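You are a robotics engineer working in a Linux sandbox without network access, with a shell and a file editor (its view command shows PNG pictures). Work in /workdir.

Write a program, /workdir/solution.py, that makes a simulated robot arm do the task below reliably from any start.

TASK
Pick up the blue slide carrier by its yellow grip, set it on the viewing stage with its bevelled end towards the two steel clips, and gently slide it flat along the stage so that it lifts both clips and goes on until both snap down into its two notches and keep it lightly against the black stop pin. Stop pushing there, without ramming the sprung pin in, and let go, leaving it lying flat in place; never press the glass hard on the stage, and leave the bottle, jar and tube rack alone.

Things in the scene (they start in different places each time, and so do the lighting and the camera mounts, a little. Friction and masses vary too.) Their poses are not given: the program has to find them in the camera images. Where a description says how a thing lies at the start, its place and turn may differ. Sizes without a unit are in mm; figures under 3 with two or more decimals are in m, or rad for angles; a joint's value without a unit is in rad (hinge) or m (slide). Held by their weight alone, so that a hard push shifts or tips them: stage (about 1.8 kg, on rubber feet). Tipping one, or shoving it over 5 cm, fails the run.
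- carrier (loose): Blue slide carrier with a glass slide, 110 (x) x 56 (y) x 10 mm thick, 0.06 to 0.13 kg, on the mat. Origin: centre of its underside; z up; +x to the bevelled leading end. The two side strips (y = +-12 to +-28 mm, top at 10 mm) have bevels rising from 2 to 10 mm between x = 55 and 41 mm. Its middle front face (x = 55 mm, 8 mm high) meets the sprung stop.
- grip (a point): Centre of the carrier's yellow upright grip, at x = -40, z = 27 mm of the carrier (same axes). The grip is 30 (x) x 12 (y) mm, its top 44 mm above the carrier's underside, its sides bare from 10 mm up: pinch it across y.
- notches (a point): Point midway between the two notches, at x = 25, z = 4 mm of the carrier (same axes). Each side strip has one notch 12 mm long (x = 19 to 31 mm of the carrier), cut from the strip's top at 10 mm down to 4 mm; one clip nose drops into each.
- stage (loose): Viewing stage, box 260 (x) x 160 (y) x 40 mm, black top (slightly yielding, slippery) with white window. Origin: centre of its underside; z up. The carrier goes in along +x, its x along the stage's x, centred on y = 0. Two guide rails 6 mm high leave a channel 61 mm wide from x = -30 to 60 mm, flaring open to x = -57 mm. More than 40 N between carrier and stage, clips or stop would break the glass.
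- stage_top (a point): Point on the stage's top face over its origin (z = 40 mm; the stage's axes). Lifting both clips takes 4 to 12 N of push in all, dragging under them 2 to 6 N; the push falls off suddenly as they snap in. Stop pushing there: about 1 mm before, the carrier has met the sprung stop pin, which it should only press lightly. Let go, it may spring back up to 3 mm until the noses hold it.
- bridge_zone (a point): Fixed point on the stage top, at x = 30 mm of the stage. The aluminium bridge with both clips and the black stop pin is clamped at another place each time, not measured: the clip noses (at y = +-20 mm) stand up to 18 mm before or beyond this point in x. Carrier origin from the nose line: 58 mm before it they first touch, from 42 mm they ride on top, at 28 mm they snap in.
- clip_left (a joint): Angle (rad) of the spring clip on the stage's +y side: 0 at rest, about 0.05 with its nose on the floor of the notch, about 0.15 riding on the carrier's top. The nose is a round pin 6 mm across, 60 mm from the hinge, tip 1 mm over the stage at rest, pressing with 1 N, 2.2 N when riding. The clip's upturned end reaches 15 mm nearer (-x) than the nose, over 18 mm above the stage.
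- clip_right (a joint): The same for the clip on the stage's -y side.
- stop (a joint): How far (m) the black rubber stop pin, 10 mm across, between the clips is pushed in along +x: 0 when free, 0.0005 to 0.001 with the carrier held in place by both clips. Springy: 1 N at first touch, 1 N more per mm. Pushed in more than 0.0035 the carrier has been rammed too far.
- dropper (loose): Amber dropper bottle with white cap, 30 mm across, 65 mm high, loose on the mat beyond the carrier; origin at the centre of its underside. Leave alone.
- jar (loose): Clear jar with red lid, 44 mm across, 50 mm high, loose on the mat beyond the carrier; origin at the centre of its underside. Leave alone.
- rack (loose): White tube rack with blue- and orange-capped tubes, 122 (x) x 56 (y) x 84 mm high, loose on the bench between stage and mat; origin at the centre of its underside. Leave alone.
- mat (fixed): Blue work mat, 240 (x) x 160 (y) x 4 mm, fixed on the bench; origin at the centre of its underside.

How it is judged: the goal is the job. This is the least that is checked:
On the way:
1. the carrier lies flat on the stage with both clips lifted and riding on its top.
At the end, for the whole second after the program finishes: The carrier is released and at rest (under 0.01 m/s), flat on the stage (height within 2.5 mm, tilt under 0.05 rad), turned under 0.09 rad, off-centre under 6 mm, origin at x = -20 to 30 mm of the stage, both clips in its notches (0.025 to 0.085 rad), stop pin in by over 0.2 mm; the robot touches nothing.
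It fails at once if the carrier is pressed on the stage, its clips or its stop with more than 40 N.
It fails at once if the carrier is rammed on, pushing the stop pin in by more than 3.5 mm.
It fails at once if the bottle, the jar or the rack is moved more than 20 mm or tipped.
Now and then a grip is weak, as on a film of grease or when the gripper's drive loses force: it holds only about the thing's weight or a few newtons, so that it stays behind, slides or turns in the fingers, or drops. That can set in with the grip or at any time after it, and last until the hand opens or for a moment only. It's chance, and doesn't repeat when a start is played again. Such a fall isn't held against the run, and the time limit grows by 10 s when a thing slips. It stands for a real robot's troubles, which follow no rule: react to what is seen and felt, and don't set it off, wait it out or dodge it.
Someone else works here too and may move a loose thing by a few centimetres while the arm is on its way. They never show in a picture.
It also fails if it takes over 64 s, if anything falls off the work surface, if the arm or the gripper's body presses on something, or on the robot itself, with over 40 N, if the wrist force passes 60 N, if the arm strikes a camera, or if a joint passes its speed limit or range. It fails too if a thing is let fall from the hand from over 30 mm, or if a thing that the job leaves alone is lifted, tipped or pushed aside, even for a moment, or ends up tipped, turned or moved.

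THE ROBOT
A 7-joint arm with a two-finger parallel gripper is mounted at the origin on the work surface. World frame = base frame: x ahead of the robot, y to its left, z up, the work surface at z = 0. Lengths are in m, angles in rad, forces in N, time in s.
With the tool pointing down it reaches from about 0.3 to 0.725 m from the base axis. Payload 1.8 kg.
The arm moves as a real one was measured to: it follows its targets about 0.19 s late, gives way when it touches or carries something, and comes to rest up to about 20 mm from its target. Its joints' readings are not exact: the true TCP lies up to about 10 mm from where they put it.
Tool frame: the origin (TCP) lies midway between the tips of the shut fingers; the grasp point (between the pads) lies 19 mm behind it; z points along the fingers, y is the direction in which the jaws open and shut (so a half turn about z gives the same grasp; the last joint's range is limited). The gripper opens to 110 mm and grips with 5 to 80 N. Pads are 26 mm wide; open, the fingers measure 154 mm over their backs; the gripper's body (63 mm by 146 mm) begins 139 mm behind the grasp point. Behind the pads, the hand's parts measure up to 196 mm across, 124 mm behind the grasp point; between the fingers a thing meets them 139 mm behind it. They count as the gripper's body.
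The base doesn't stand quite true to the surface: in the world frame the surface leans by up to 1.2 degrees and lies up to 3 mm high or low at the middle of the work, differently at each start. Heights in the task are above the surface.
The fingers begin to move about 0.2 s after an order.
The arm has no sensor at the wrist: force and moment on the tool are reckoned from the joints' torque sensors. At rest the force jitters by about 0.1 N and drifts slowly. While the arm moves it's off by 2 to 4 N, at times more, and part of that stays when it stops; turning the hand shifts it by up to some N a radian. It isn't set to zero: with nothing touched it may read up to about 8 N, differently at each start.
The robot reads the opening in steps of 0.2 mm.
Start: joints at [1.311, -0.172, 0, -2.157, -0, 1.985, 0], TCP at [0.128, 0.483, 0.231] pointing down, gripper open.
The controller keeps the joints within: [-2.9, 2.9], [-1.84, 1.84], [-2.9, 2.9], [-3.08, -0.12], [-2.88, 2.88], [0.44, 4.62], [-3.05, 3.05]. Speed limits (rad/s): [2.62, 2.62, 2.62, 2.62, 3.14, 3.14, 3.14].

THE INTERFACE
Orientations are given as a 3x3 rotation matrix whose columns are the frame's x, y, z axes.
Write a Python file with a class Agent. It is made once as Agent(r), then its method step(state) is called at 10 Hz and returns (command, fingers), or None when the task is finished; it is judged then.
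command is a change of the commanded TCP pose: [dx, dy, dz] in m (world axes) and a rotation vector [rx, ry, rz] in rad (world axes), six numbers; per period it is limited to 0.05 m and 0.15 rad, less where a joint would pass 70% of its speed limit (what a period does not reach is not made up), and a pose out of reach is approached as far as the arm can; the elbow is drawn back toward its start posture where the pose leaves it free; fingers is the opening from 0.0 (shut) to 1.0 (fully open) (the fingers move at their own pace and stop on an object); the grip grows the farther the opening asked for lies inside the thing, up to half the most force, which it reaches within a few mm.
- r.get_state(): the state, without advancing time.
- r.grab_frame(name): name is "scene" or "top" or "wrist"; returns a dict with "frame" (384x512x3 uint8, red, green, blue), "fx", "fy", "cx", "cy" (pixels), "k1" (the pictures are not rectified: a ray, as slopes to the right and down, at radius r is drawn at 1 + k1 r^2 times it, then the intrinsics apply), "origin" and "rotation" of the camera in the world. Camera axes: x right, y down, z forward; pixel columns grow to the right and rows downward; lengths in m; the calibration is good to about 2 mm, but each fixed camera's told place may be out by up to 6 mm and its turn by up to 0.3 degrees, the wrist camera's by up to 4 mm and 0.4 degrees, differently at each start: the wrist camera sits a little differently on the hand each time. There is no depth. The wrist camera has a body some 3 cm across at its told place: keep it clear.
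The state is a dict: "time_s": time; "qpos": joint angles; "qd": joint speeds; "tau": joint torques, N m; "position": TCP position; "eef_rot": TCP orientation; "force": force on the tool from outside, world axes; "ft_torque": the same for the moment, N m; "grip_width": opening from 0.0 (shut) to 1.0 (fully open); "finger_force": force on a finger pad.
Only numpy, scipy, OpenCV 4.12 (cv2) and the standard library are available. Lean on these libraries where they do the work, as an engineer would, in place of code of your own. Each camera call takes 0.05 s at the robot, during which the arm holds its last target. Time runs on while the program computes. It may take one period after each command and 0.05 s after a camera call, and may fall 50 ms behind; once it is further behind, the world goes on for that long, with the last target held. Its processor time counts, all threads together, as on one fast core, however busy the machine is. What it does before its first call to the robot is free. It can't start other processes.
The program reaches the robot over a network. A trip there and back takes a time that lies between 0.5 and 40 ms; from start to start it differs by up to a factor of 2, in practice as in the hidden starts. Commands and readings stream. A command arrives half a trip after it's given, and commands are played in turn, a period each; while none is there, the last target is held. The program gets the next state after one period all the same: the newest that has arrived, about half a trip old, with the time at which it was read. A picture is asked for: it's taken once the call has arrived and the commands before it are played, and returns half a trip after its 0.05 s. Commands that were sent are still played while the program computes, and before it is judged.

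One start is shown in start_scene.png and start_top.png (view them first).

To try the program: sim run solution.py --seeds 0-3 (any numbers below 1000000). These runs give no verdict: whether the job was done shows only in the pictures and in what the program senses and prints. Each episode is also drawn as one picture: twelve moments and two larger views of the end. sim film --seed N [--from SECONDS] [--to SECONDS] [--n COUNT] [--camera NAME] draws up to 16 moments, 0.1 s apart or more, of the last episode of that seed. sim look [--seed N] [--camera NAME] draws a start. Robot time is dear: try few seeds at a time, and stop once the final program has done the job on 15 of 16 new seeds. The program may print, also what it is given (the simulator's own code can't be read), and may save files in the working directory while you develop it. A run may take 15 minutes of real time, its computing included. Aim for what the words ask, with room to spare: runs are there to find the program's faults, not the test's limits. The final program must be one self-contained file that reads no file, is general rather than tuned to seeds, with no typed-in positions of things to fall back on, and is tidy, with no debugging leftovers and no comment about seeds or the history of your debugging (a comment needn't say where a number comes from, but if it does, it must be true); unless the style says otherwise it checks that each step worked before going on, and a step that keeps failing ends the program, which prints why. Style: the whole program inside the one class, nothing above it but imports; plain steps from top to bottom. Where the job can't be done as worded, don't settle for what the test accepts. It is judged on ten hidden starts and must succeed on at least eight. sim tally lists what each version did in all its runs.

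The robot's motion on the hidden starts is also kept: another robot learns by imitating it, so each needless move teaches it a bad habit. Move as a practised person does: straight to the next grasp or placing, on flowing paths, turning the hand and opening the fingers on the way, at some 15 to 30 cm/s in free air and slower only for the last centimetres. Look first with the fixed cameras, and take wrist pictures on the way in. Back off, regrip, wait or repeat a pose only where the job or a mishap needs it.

View /workdir/start_scene.png

View /workdir/start_top.png

```bash
cd /workdir; ls -la; sim --help; sim run --help; sim look --help; sim film --help; nproc; python3 -c "import cv2,scipy;print(cv2.__version__,scipy.__version__)"
```

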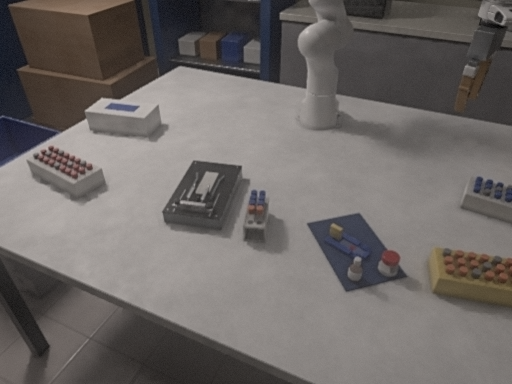

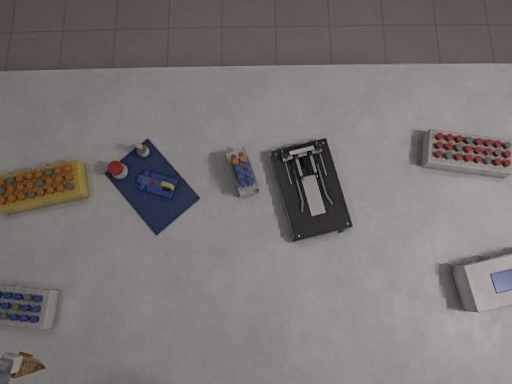

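```text
total 476
drwxr-xr-x  3 agent agent   4096 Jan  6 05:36 .
drwxr-xr-x 23 root  root    4096 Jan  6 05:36 ..
drwxr-xr-x  2 agent agent   4096 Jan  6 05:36 pics
-rw-r--r--  1 agent agent 244402 Jan  1  1970 start_scene.png
-rw-r--r--  1 agent agent 226148 Jan  1  1970 start_top.png
usage: sim [-h] {run,look,film,tally} ...

positional arguments:
  {run,look,film,tally}

options:
  -h, --help            show this help message and exit
usage: sim run [-h] [--seeds SEEDS] [--film] program

positional arguments:
  program

options:
  -h, --help     show this help message and exit
  --seeds SEEDS
  --film
usage: sim look [-h] [--seed SEED] [--camera CAMERA]

options:
  -h, --help       show this help message and exit
  --seed SEED
  --camera CAMERA
usage: sim film [-h] [--seed SEED] [--from START] [--to STOP] [--n N]
                [--camera CAMERA]

options:
  -h, --help       show this help message and exit
  --seed SEED
  --from START
  --to STOP
  --n N
  --camera CAMERA
4
4.12.0 1.16.1
```

```bash
cd /workdir; mkdir -p data; cat > probe0.py <<'E'
import numpy as np, pickle, time
class Agent:
    def __init__(s,r):
        s.r=r
    def step(s,st):
        d={n:s.r.grab_frame(n) for n in("scene","top","wrist")}
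        d['state']=st
        k=int(abs(d['top']['origin'][0])*1e7)%100000
        pickle.dump(d,open(f'/workdir/data/s_{k}.pkl','wb'))
        np.set_printoptions(precision=4,suppress=True)
        print(k,st)
        for n in("scene","top","wrist"):
            print(n,{a:b for a,b in d[n].items() if a!='frame'})
        return None
E
sim run probe0.py --seeds 0-1; ls data pics; sim look --seed 2 --camera wrist
```

```text
seed 0: ran (1.48 s)
  peaks (forces smoothed over 0.04 s; joint_speed as a share of its limit): {'wrist_N': 0.06, 'joint_speed': 0.0}
  printed:
    74587 {'time_s': 0.0, 'qpos': array([ 1.311 , -0.1716,  0.    , -2.1596,  0.    ,  1.9854,  0.    ]), 'qd': array([-0.0015, -0.001 , -0.0014, -0.0002,  0.0005,  0.0025,  0.0002]), 'tau': array([  0.7335, -28.6561,   0.5567,  25.7431,   1.1142,   2.4259,
            -0.044 ]), 'position': array([0.1282, 0.4822, 0.2297]), 'eef_rot': array([[ 0.2569,  0.9664, -0.0007],
           [ 0.9664, -0.2569, -0.0025],
           [-0.0026,  0.    , -1.    ]]), 'force': array([ 1.8518,  1.2399, -1.9289]), 'ft_torque': array([ 0.163 , -0.4022, -0.1022]), 'finger_force': 0.0, 'grip_width': 0.9993846153846154}
    scene {'fx': 393.1575239655801, 'fy': 393.1575239655801, 'cx': 260.2775812256745, 'cy': 187.98930457798252, 'k1': -0.007141842173275935, 'origin': array([1.3566, 0.3714, 0.7528]), 'rotation': array([[-0.4312,  0.5575, -0.7094],
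           [ 0.9021,  0.2822, -0.3265],
           [ 0.0182, -0.7807, -0.6246]])}
    top {'fx': 430.80243574301244, 'fy': 430.80243574301244, 'cx': 259.4965397836969, 'cy': 194.03320654151278, 'k1': -0.036772915130330194, 'origin': array([ 0.3275, -0.0173,  1.1784]), 'rotation': array([[-0.0243, -0.9747,  0.2222],
           [-0.9996,  0.0267,  0.0076],
           [-0.0134, -0.2219, -0.975 ]])}
    wrist {'fx': 311.25068346879715, 'fy': 311.25068346879715, 'cx': 255.72691855523084, 'cy': 198.26322903549465, 'k1': -0.06484522081493904, 'origin': array([0.1331, 0.567 , 0.4507]), 'rotation': array([[ 0.9666, -0.2484, -0.0624],
           [-0.2561, -0.9365, -0.2397],
           [ 0.0011,  0.2477, -0.9688]])}
seed 1: ran (1.47 s)
  peaks (forces smoothed over 0.04 s; joint_speed as a share of its limit): {'wrist_N': 0.05, 'joint_speed': 0.0}
  printed:
    94084 {'time_s': 0.0, 'qpos': array([ 1.311 , -0.1715,  0.    , -2.1595,  0.    ,  1.9854, -0.    ]), 'qd': array([-0.0013, -0.0004,  0.0016,  0.0012,  0.001 ,  0.0011,  0.0008]), 'tau': array([ -0.2134, -27.2497,  -0.4058,  26.4334,   0.713 ,   3.2255,
            -0.0364]), 'position': array([0.1282, 0.4822, 0.2297]), 'eef_rot': array([[ 0.2569,  0.9664, -0.0007],
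           [ 0.9664, -0.2569, -0.0025],
           [-0.0026, -0.    , -1.    ]]), 'force': array([-0.4561, -2.8356, -0.542 ]), 'ft_torque': array([-0.113 ,  0.0314, -0.0913]), 'finger_force': 0.0, 'grip_width': 0.9993846153846154}
    scene {'fx': 393.1575239655801, 'fy': 393.1575239655801, 'cx': 260.2775812256745, 'cy': 187.98930457798252, 'k1': -0.007141842173275935, 'origin': array([1.3707, 0.3591, 0.6943]), 'rotation': array([[-0.4015,  0.5419, -0.7383],
           [ 0.9157,  0.2492, -0.3152],
           [ 0.0132, -0.8026, -0.5963]])}
    top {'fx': 430.80243574301244, 'fy': 430.80243574301244, 'cx': 259.4965397836969, 'cy': 194.03320654151278, 'k1': -0.036772915130330194, 'origin': array([0.3294, 0.0077, 1.2009]), 'rotation': array([[-0.0389, -0.9761,  0.2139],
           [-0.9992,  0.0397, -0.0004],
           [-0.0081, -0.2137, -0.9769]])}
    wrist {'fx': 311.25068346879715, 'fy': 311.25068346879715, 'cx': 255.72691855523084, 'cy': 198.26322903549465, 'k1': -0.06484522081493904, 'origin': array([0.1331, 0.567 , 0.4507]), 'rotation': array([[ 0.9666, -0.2484, -0.0624],
           [-0.2561, -0.9364, -0.2397],
           [ 0.0011,  0.2477, -0.9688]])}
2 run
data:
s_74587.pkl
s_94084.pkl

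pics:
picture: /workdir/pics/look_1.png
```

```bash
cd /workdir; sed -i 's/^        print(k,st)/        print(k)/; /print(n,{/d; /^        for n in("scene","top","wrist"):$/d' probe0.py; sim run probe0.py --seeds 2-11 > out.txt; cat out.txt | grep -v peaks| tr '\n' ' '
python3 - <<'E'
import re,os,pickle,cv2,numpy as np
t=open('out.txt').read()
m=dict(re.findall(r'seed (\d+):.*?printed:\s+(\d+)',t,re.S)); m['0']='74587';m['1']='94084'
for s,k in m.items(): os.rename(f'data/s_{k}.pkl',f'data/start{s}.pkl')
for n in('top','scene'):
    ims=[pickle.load(open(f'data/start{s}.pkl','rb'))[n]['frame'] for s in range(12)]
    cv2.imwrite(f'all_{n}.png',np.vstack([np.hstack(ims[i*3:i*3+3]) for i in range(4)])[...,::-1])
E
```

View /workdir/all_top.png

View /workdir/all_scene.png

View /workdir/pics/look_1.png

```text
seed 2: ran (1.47 s)   printed:     67483 seed 3: ran (1.47 s)   printed:     1983 seed 4: ran (1.47 s)   printed:     47483 seed 5: ran (1.47 s)   printed:     99383 seed 6: ran (1.47 s)   printed:     36744 seed 7: ran (1.47 s)   printed:     52838 seed 8: ran (1.47 s)   printed:     98054 seed 9: ran (1.47 s)   printed:     60863 seed 10: ran (1.47 s)   printed:     28002 seed 11: ran (1.48 s)   printed:     71458 10 run
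```

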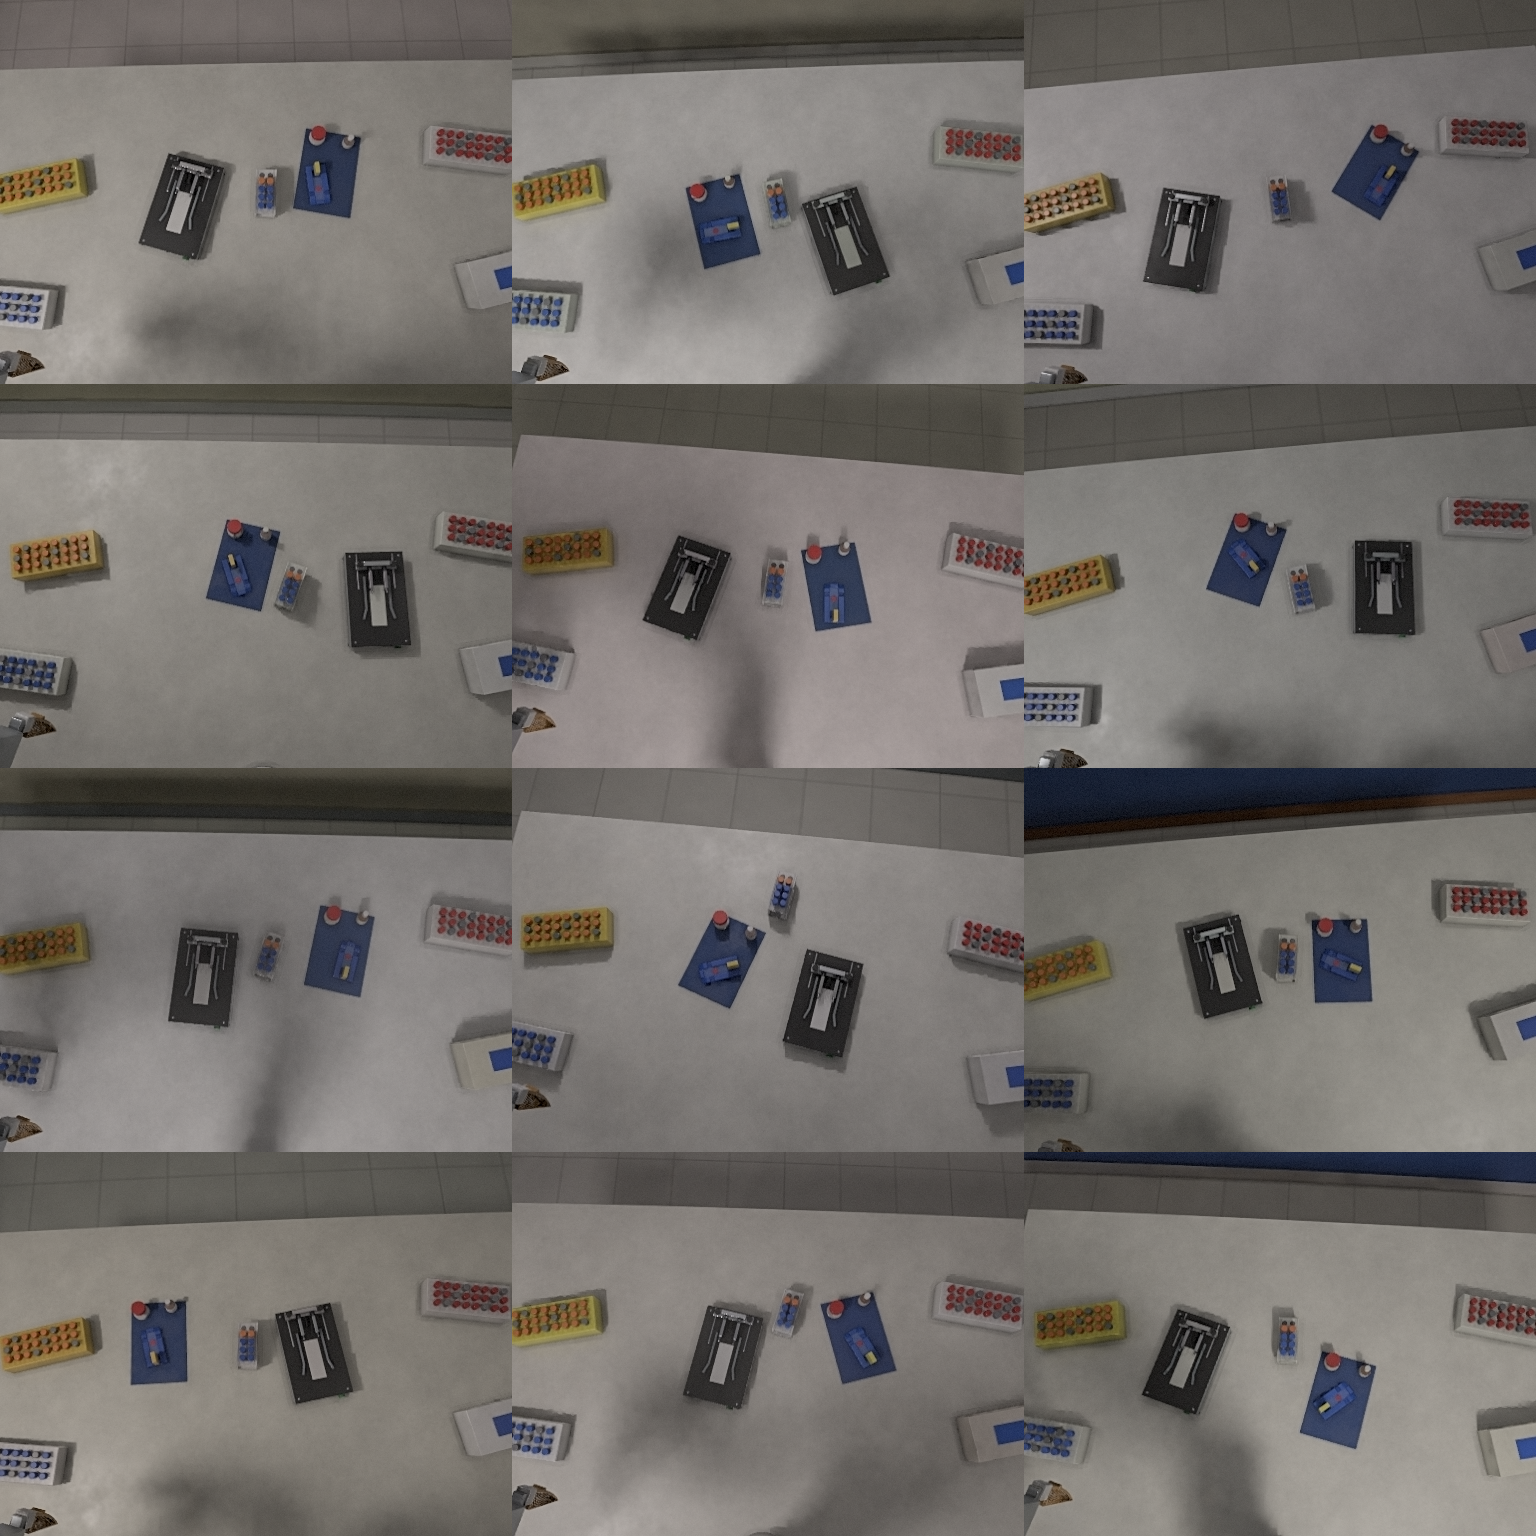

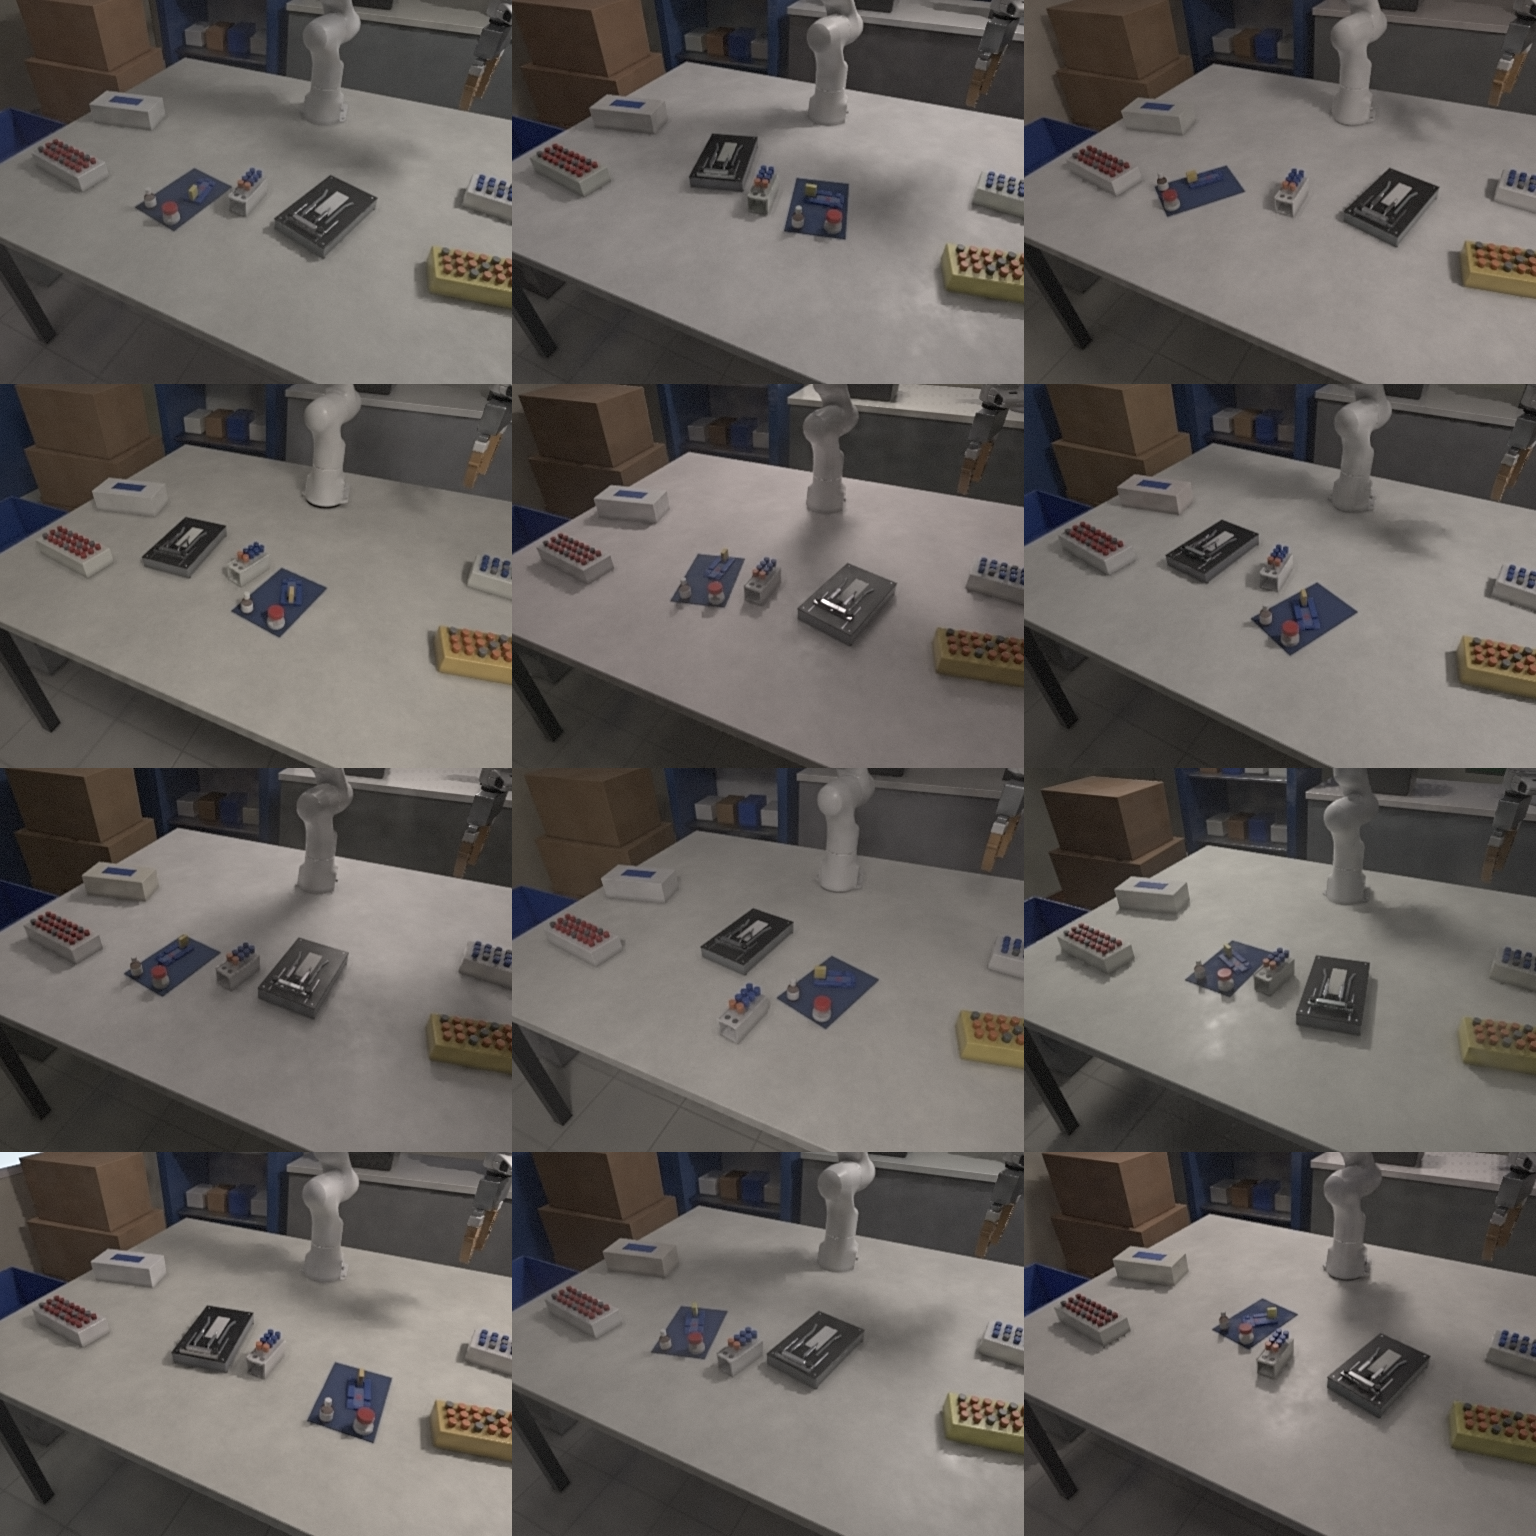

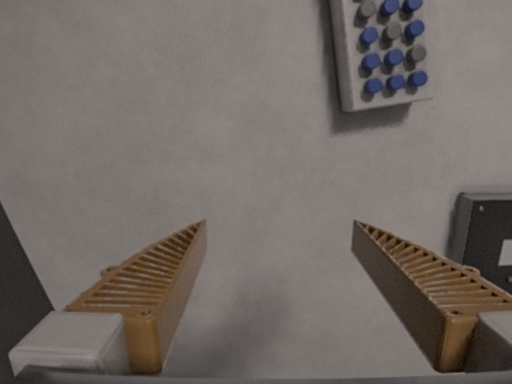

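```bash
cd /workdir; cat > t1.py <<'E'
import pickle,cv2,numpy as np
def project(c,P):
    p=(P-c['origin'])@c['rotation']; s=p[...,:2]/p[...,2:]
    s=s*(1+c['k1']*(s*s).sum(-1,keepdims=True)); return s*[c['fx'],c['fy']]+[c['cx'],c['cy']]
def plan(c,xs,ys,z):
    X,Y=np.meshgrid(xs,ys); uv=project(c,np.stack([X,Y,X*0+z],-1)).astype(np.float32)
    return cv2.remap(c['frame'],uv,None,cv2.INTER_CUBIC)
rows=[]
for s in range(12):
    c=pickle.load(open(f'data/start{s}.pkl','rb'))['top']
    xs=np.arange(.2,.9,.002);ys=np.arange(-.55,.55,.002)
    im=plan(c,xs,ys,.04); hsv=cv2.cvtColor(im,cv2.COLOR_RGB2HSV)
    f=cv2.GaussianBlur(im,(0,0),1).astype(float); blue=(f[...,2]-f[...,0])/(f.sum(-1)+10)
    dark=((f.max(-1)<.5*np.median(f))&(blue<.1)).astype(np.uint8)
    out=[]
    for m in (dark,(blue>.12).astype(np.uint8)):
        cs,_=cv2.findContours(m,cv2.RETR_EXTERNAL,cv2.CHAIN_APPROX_NONE); k=max(cs,key=cv2.contourArea); r=cv2.minAreaRect(k)
        x,y=xs[0]+r[0][0]*.002,ys[0]+r[0][1]*.002
        print(s,round(x,3),round(y,3),np.round(np.array(r[1])*2),round(r[2]),end=' | ')
        out.append(plan(c,x+np.arange(-.16,.16,.001)[:320],y+np.arange(-.125,.125,.001)[:250],.04))
    print();rows.append(np.hstack(out))
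cv2.imwrite('v.png',np.clip(1.5*np.vstack([np.hstack(rows[i*2:i*2+2]) for i in range(6)]),0,255)[...,::-1])
E
python3 t1.py
```

View /workdir/v.png

```text
0 0.563 0.202 [168. 265.] 71 | 0 0.644 -0.195 [147. 224.] 78 | 
1 0.449 -0.186 [264. 160.] 16 | 1 0.517 0.146 [225. 150.] 13 | 
2 0.491 0.273 [172. 265.] 76 | 2 0.631 -0.269 [149. 227.] 53 | 
3 0.512 -0.304 [268. 160.] 2 | 3 0.604 0.065 [149. 226.] 78 | 
4 0.543 0.243 [162. 264.] 75 | 4 0.581 -0.166 [223. 147.] 14 | 
5 0.524 -0.274 [159. 262.] 82 | 5 0.643 0.091 [150. 225.] 65 | 
6 0.549 0.142 [161. 259.] 85 | 6 0.63 -0.228 [145. 218.] 79 | 
7 0.483 -0.134 [162. 269.] 81 | 7 0.579 0.152 [149. 226.] 72 | 
8 0.592 0.155 [267. 162.] 9 | 8 0.577 -0.172 [150. 226.] 86 | 
9 0.57 -0.148 [262. 161.] 10 | 9 0.621 0.279 [221. 145.] 1 | 
10 0.533 0.12 [160. 264.] 77 | 10 0.598 -0.25 [224. 147.] 15 | 
11 0.522 0.281 [161. 267.] 74 | 11 0.443 -0.141 [148. 225.] 77 | 
[ WARN:0@0.898] global loadsave.cpp:1063 imwrite_ Unsupported depth image for selected encoder is fallbacked to CV_8U.
```

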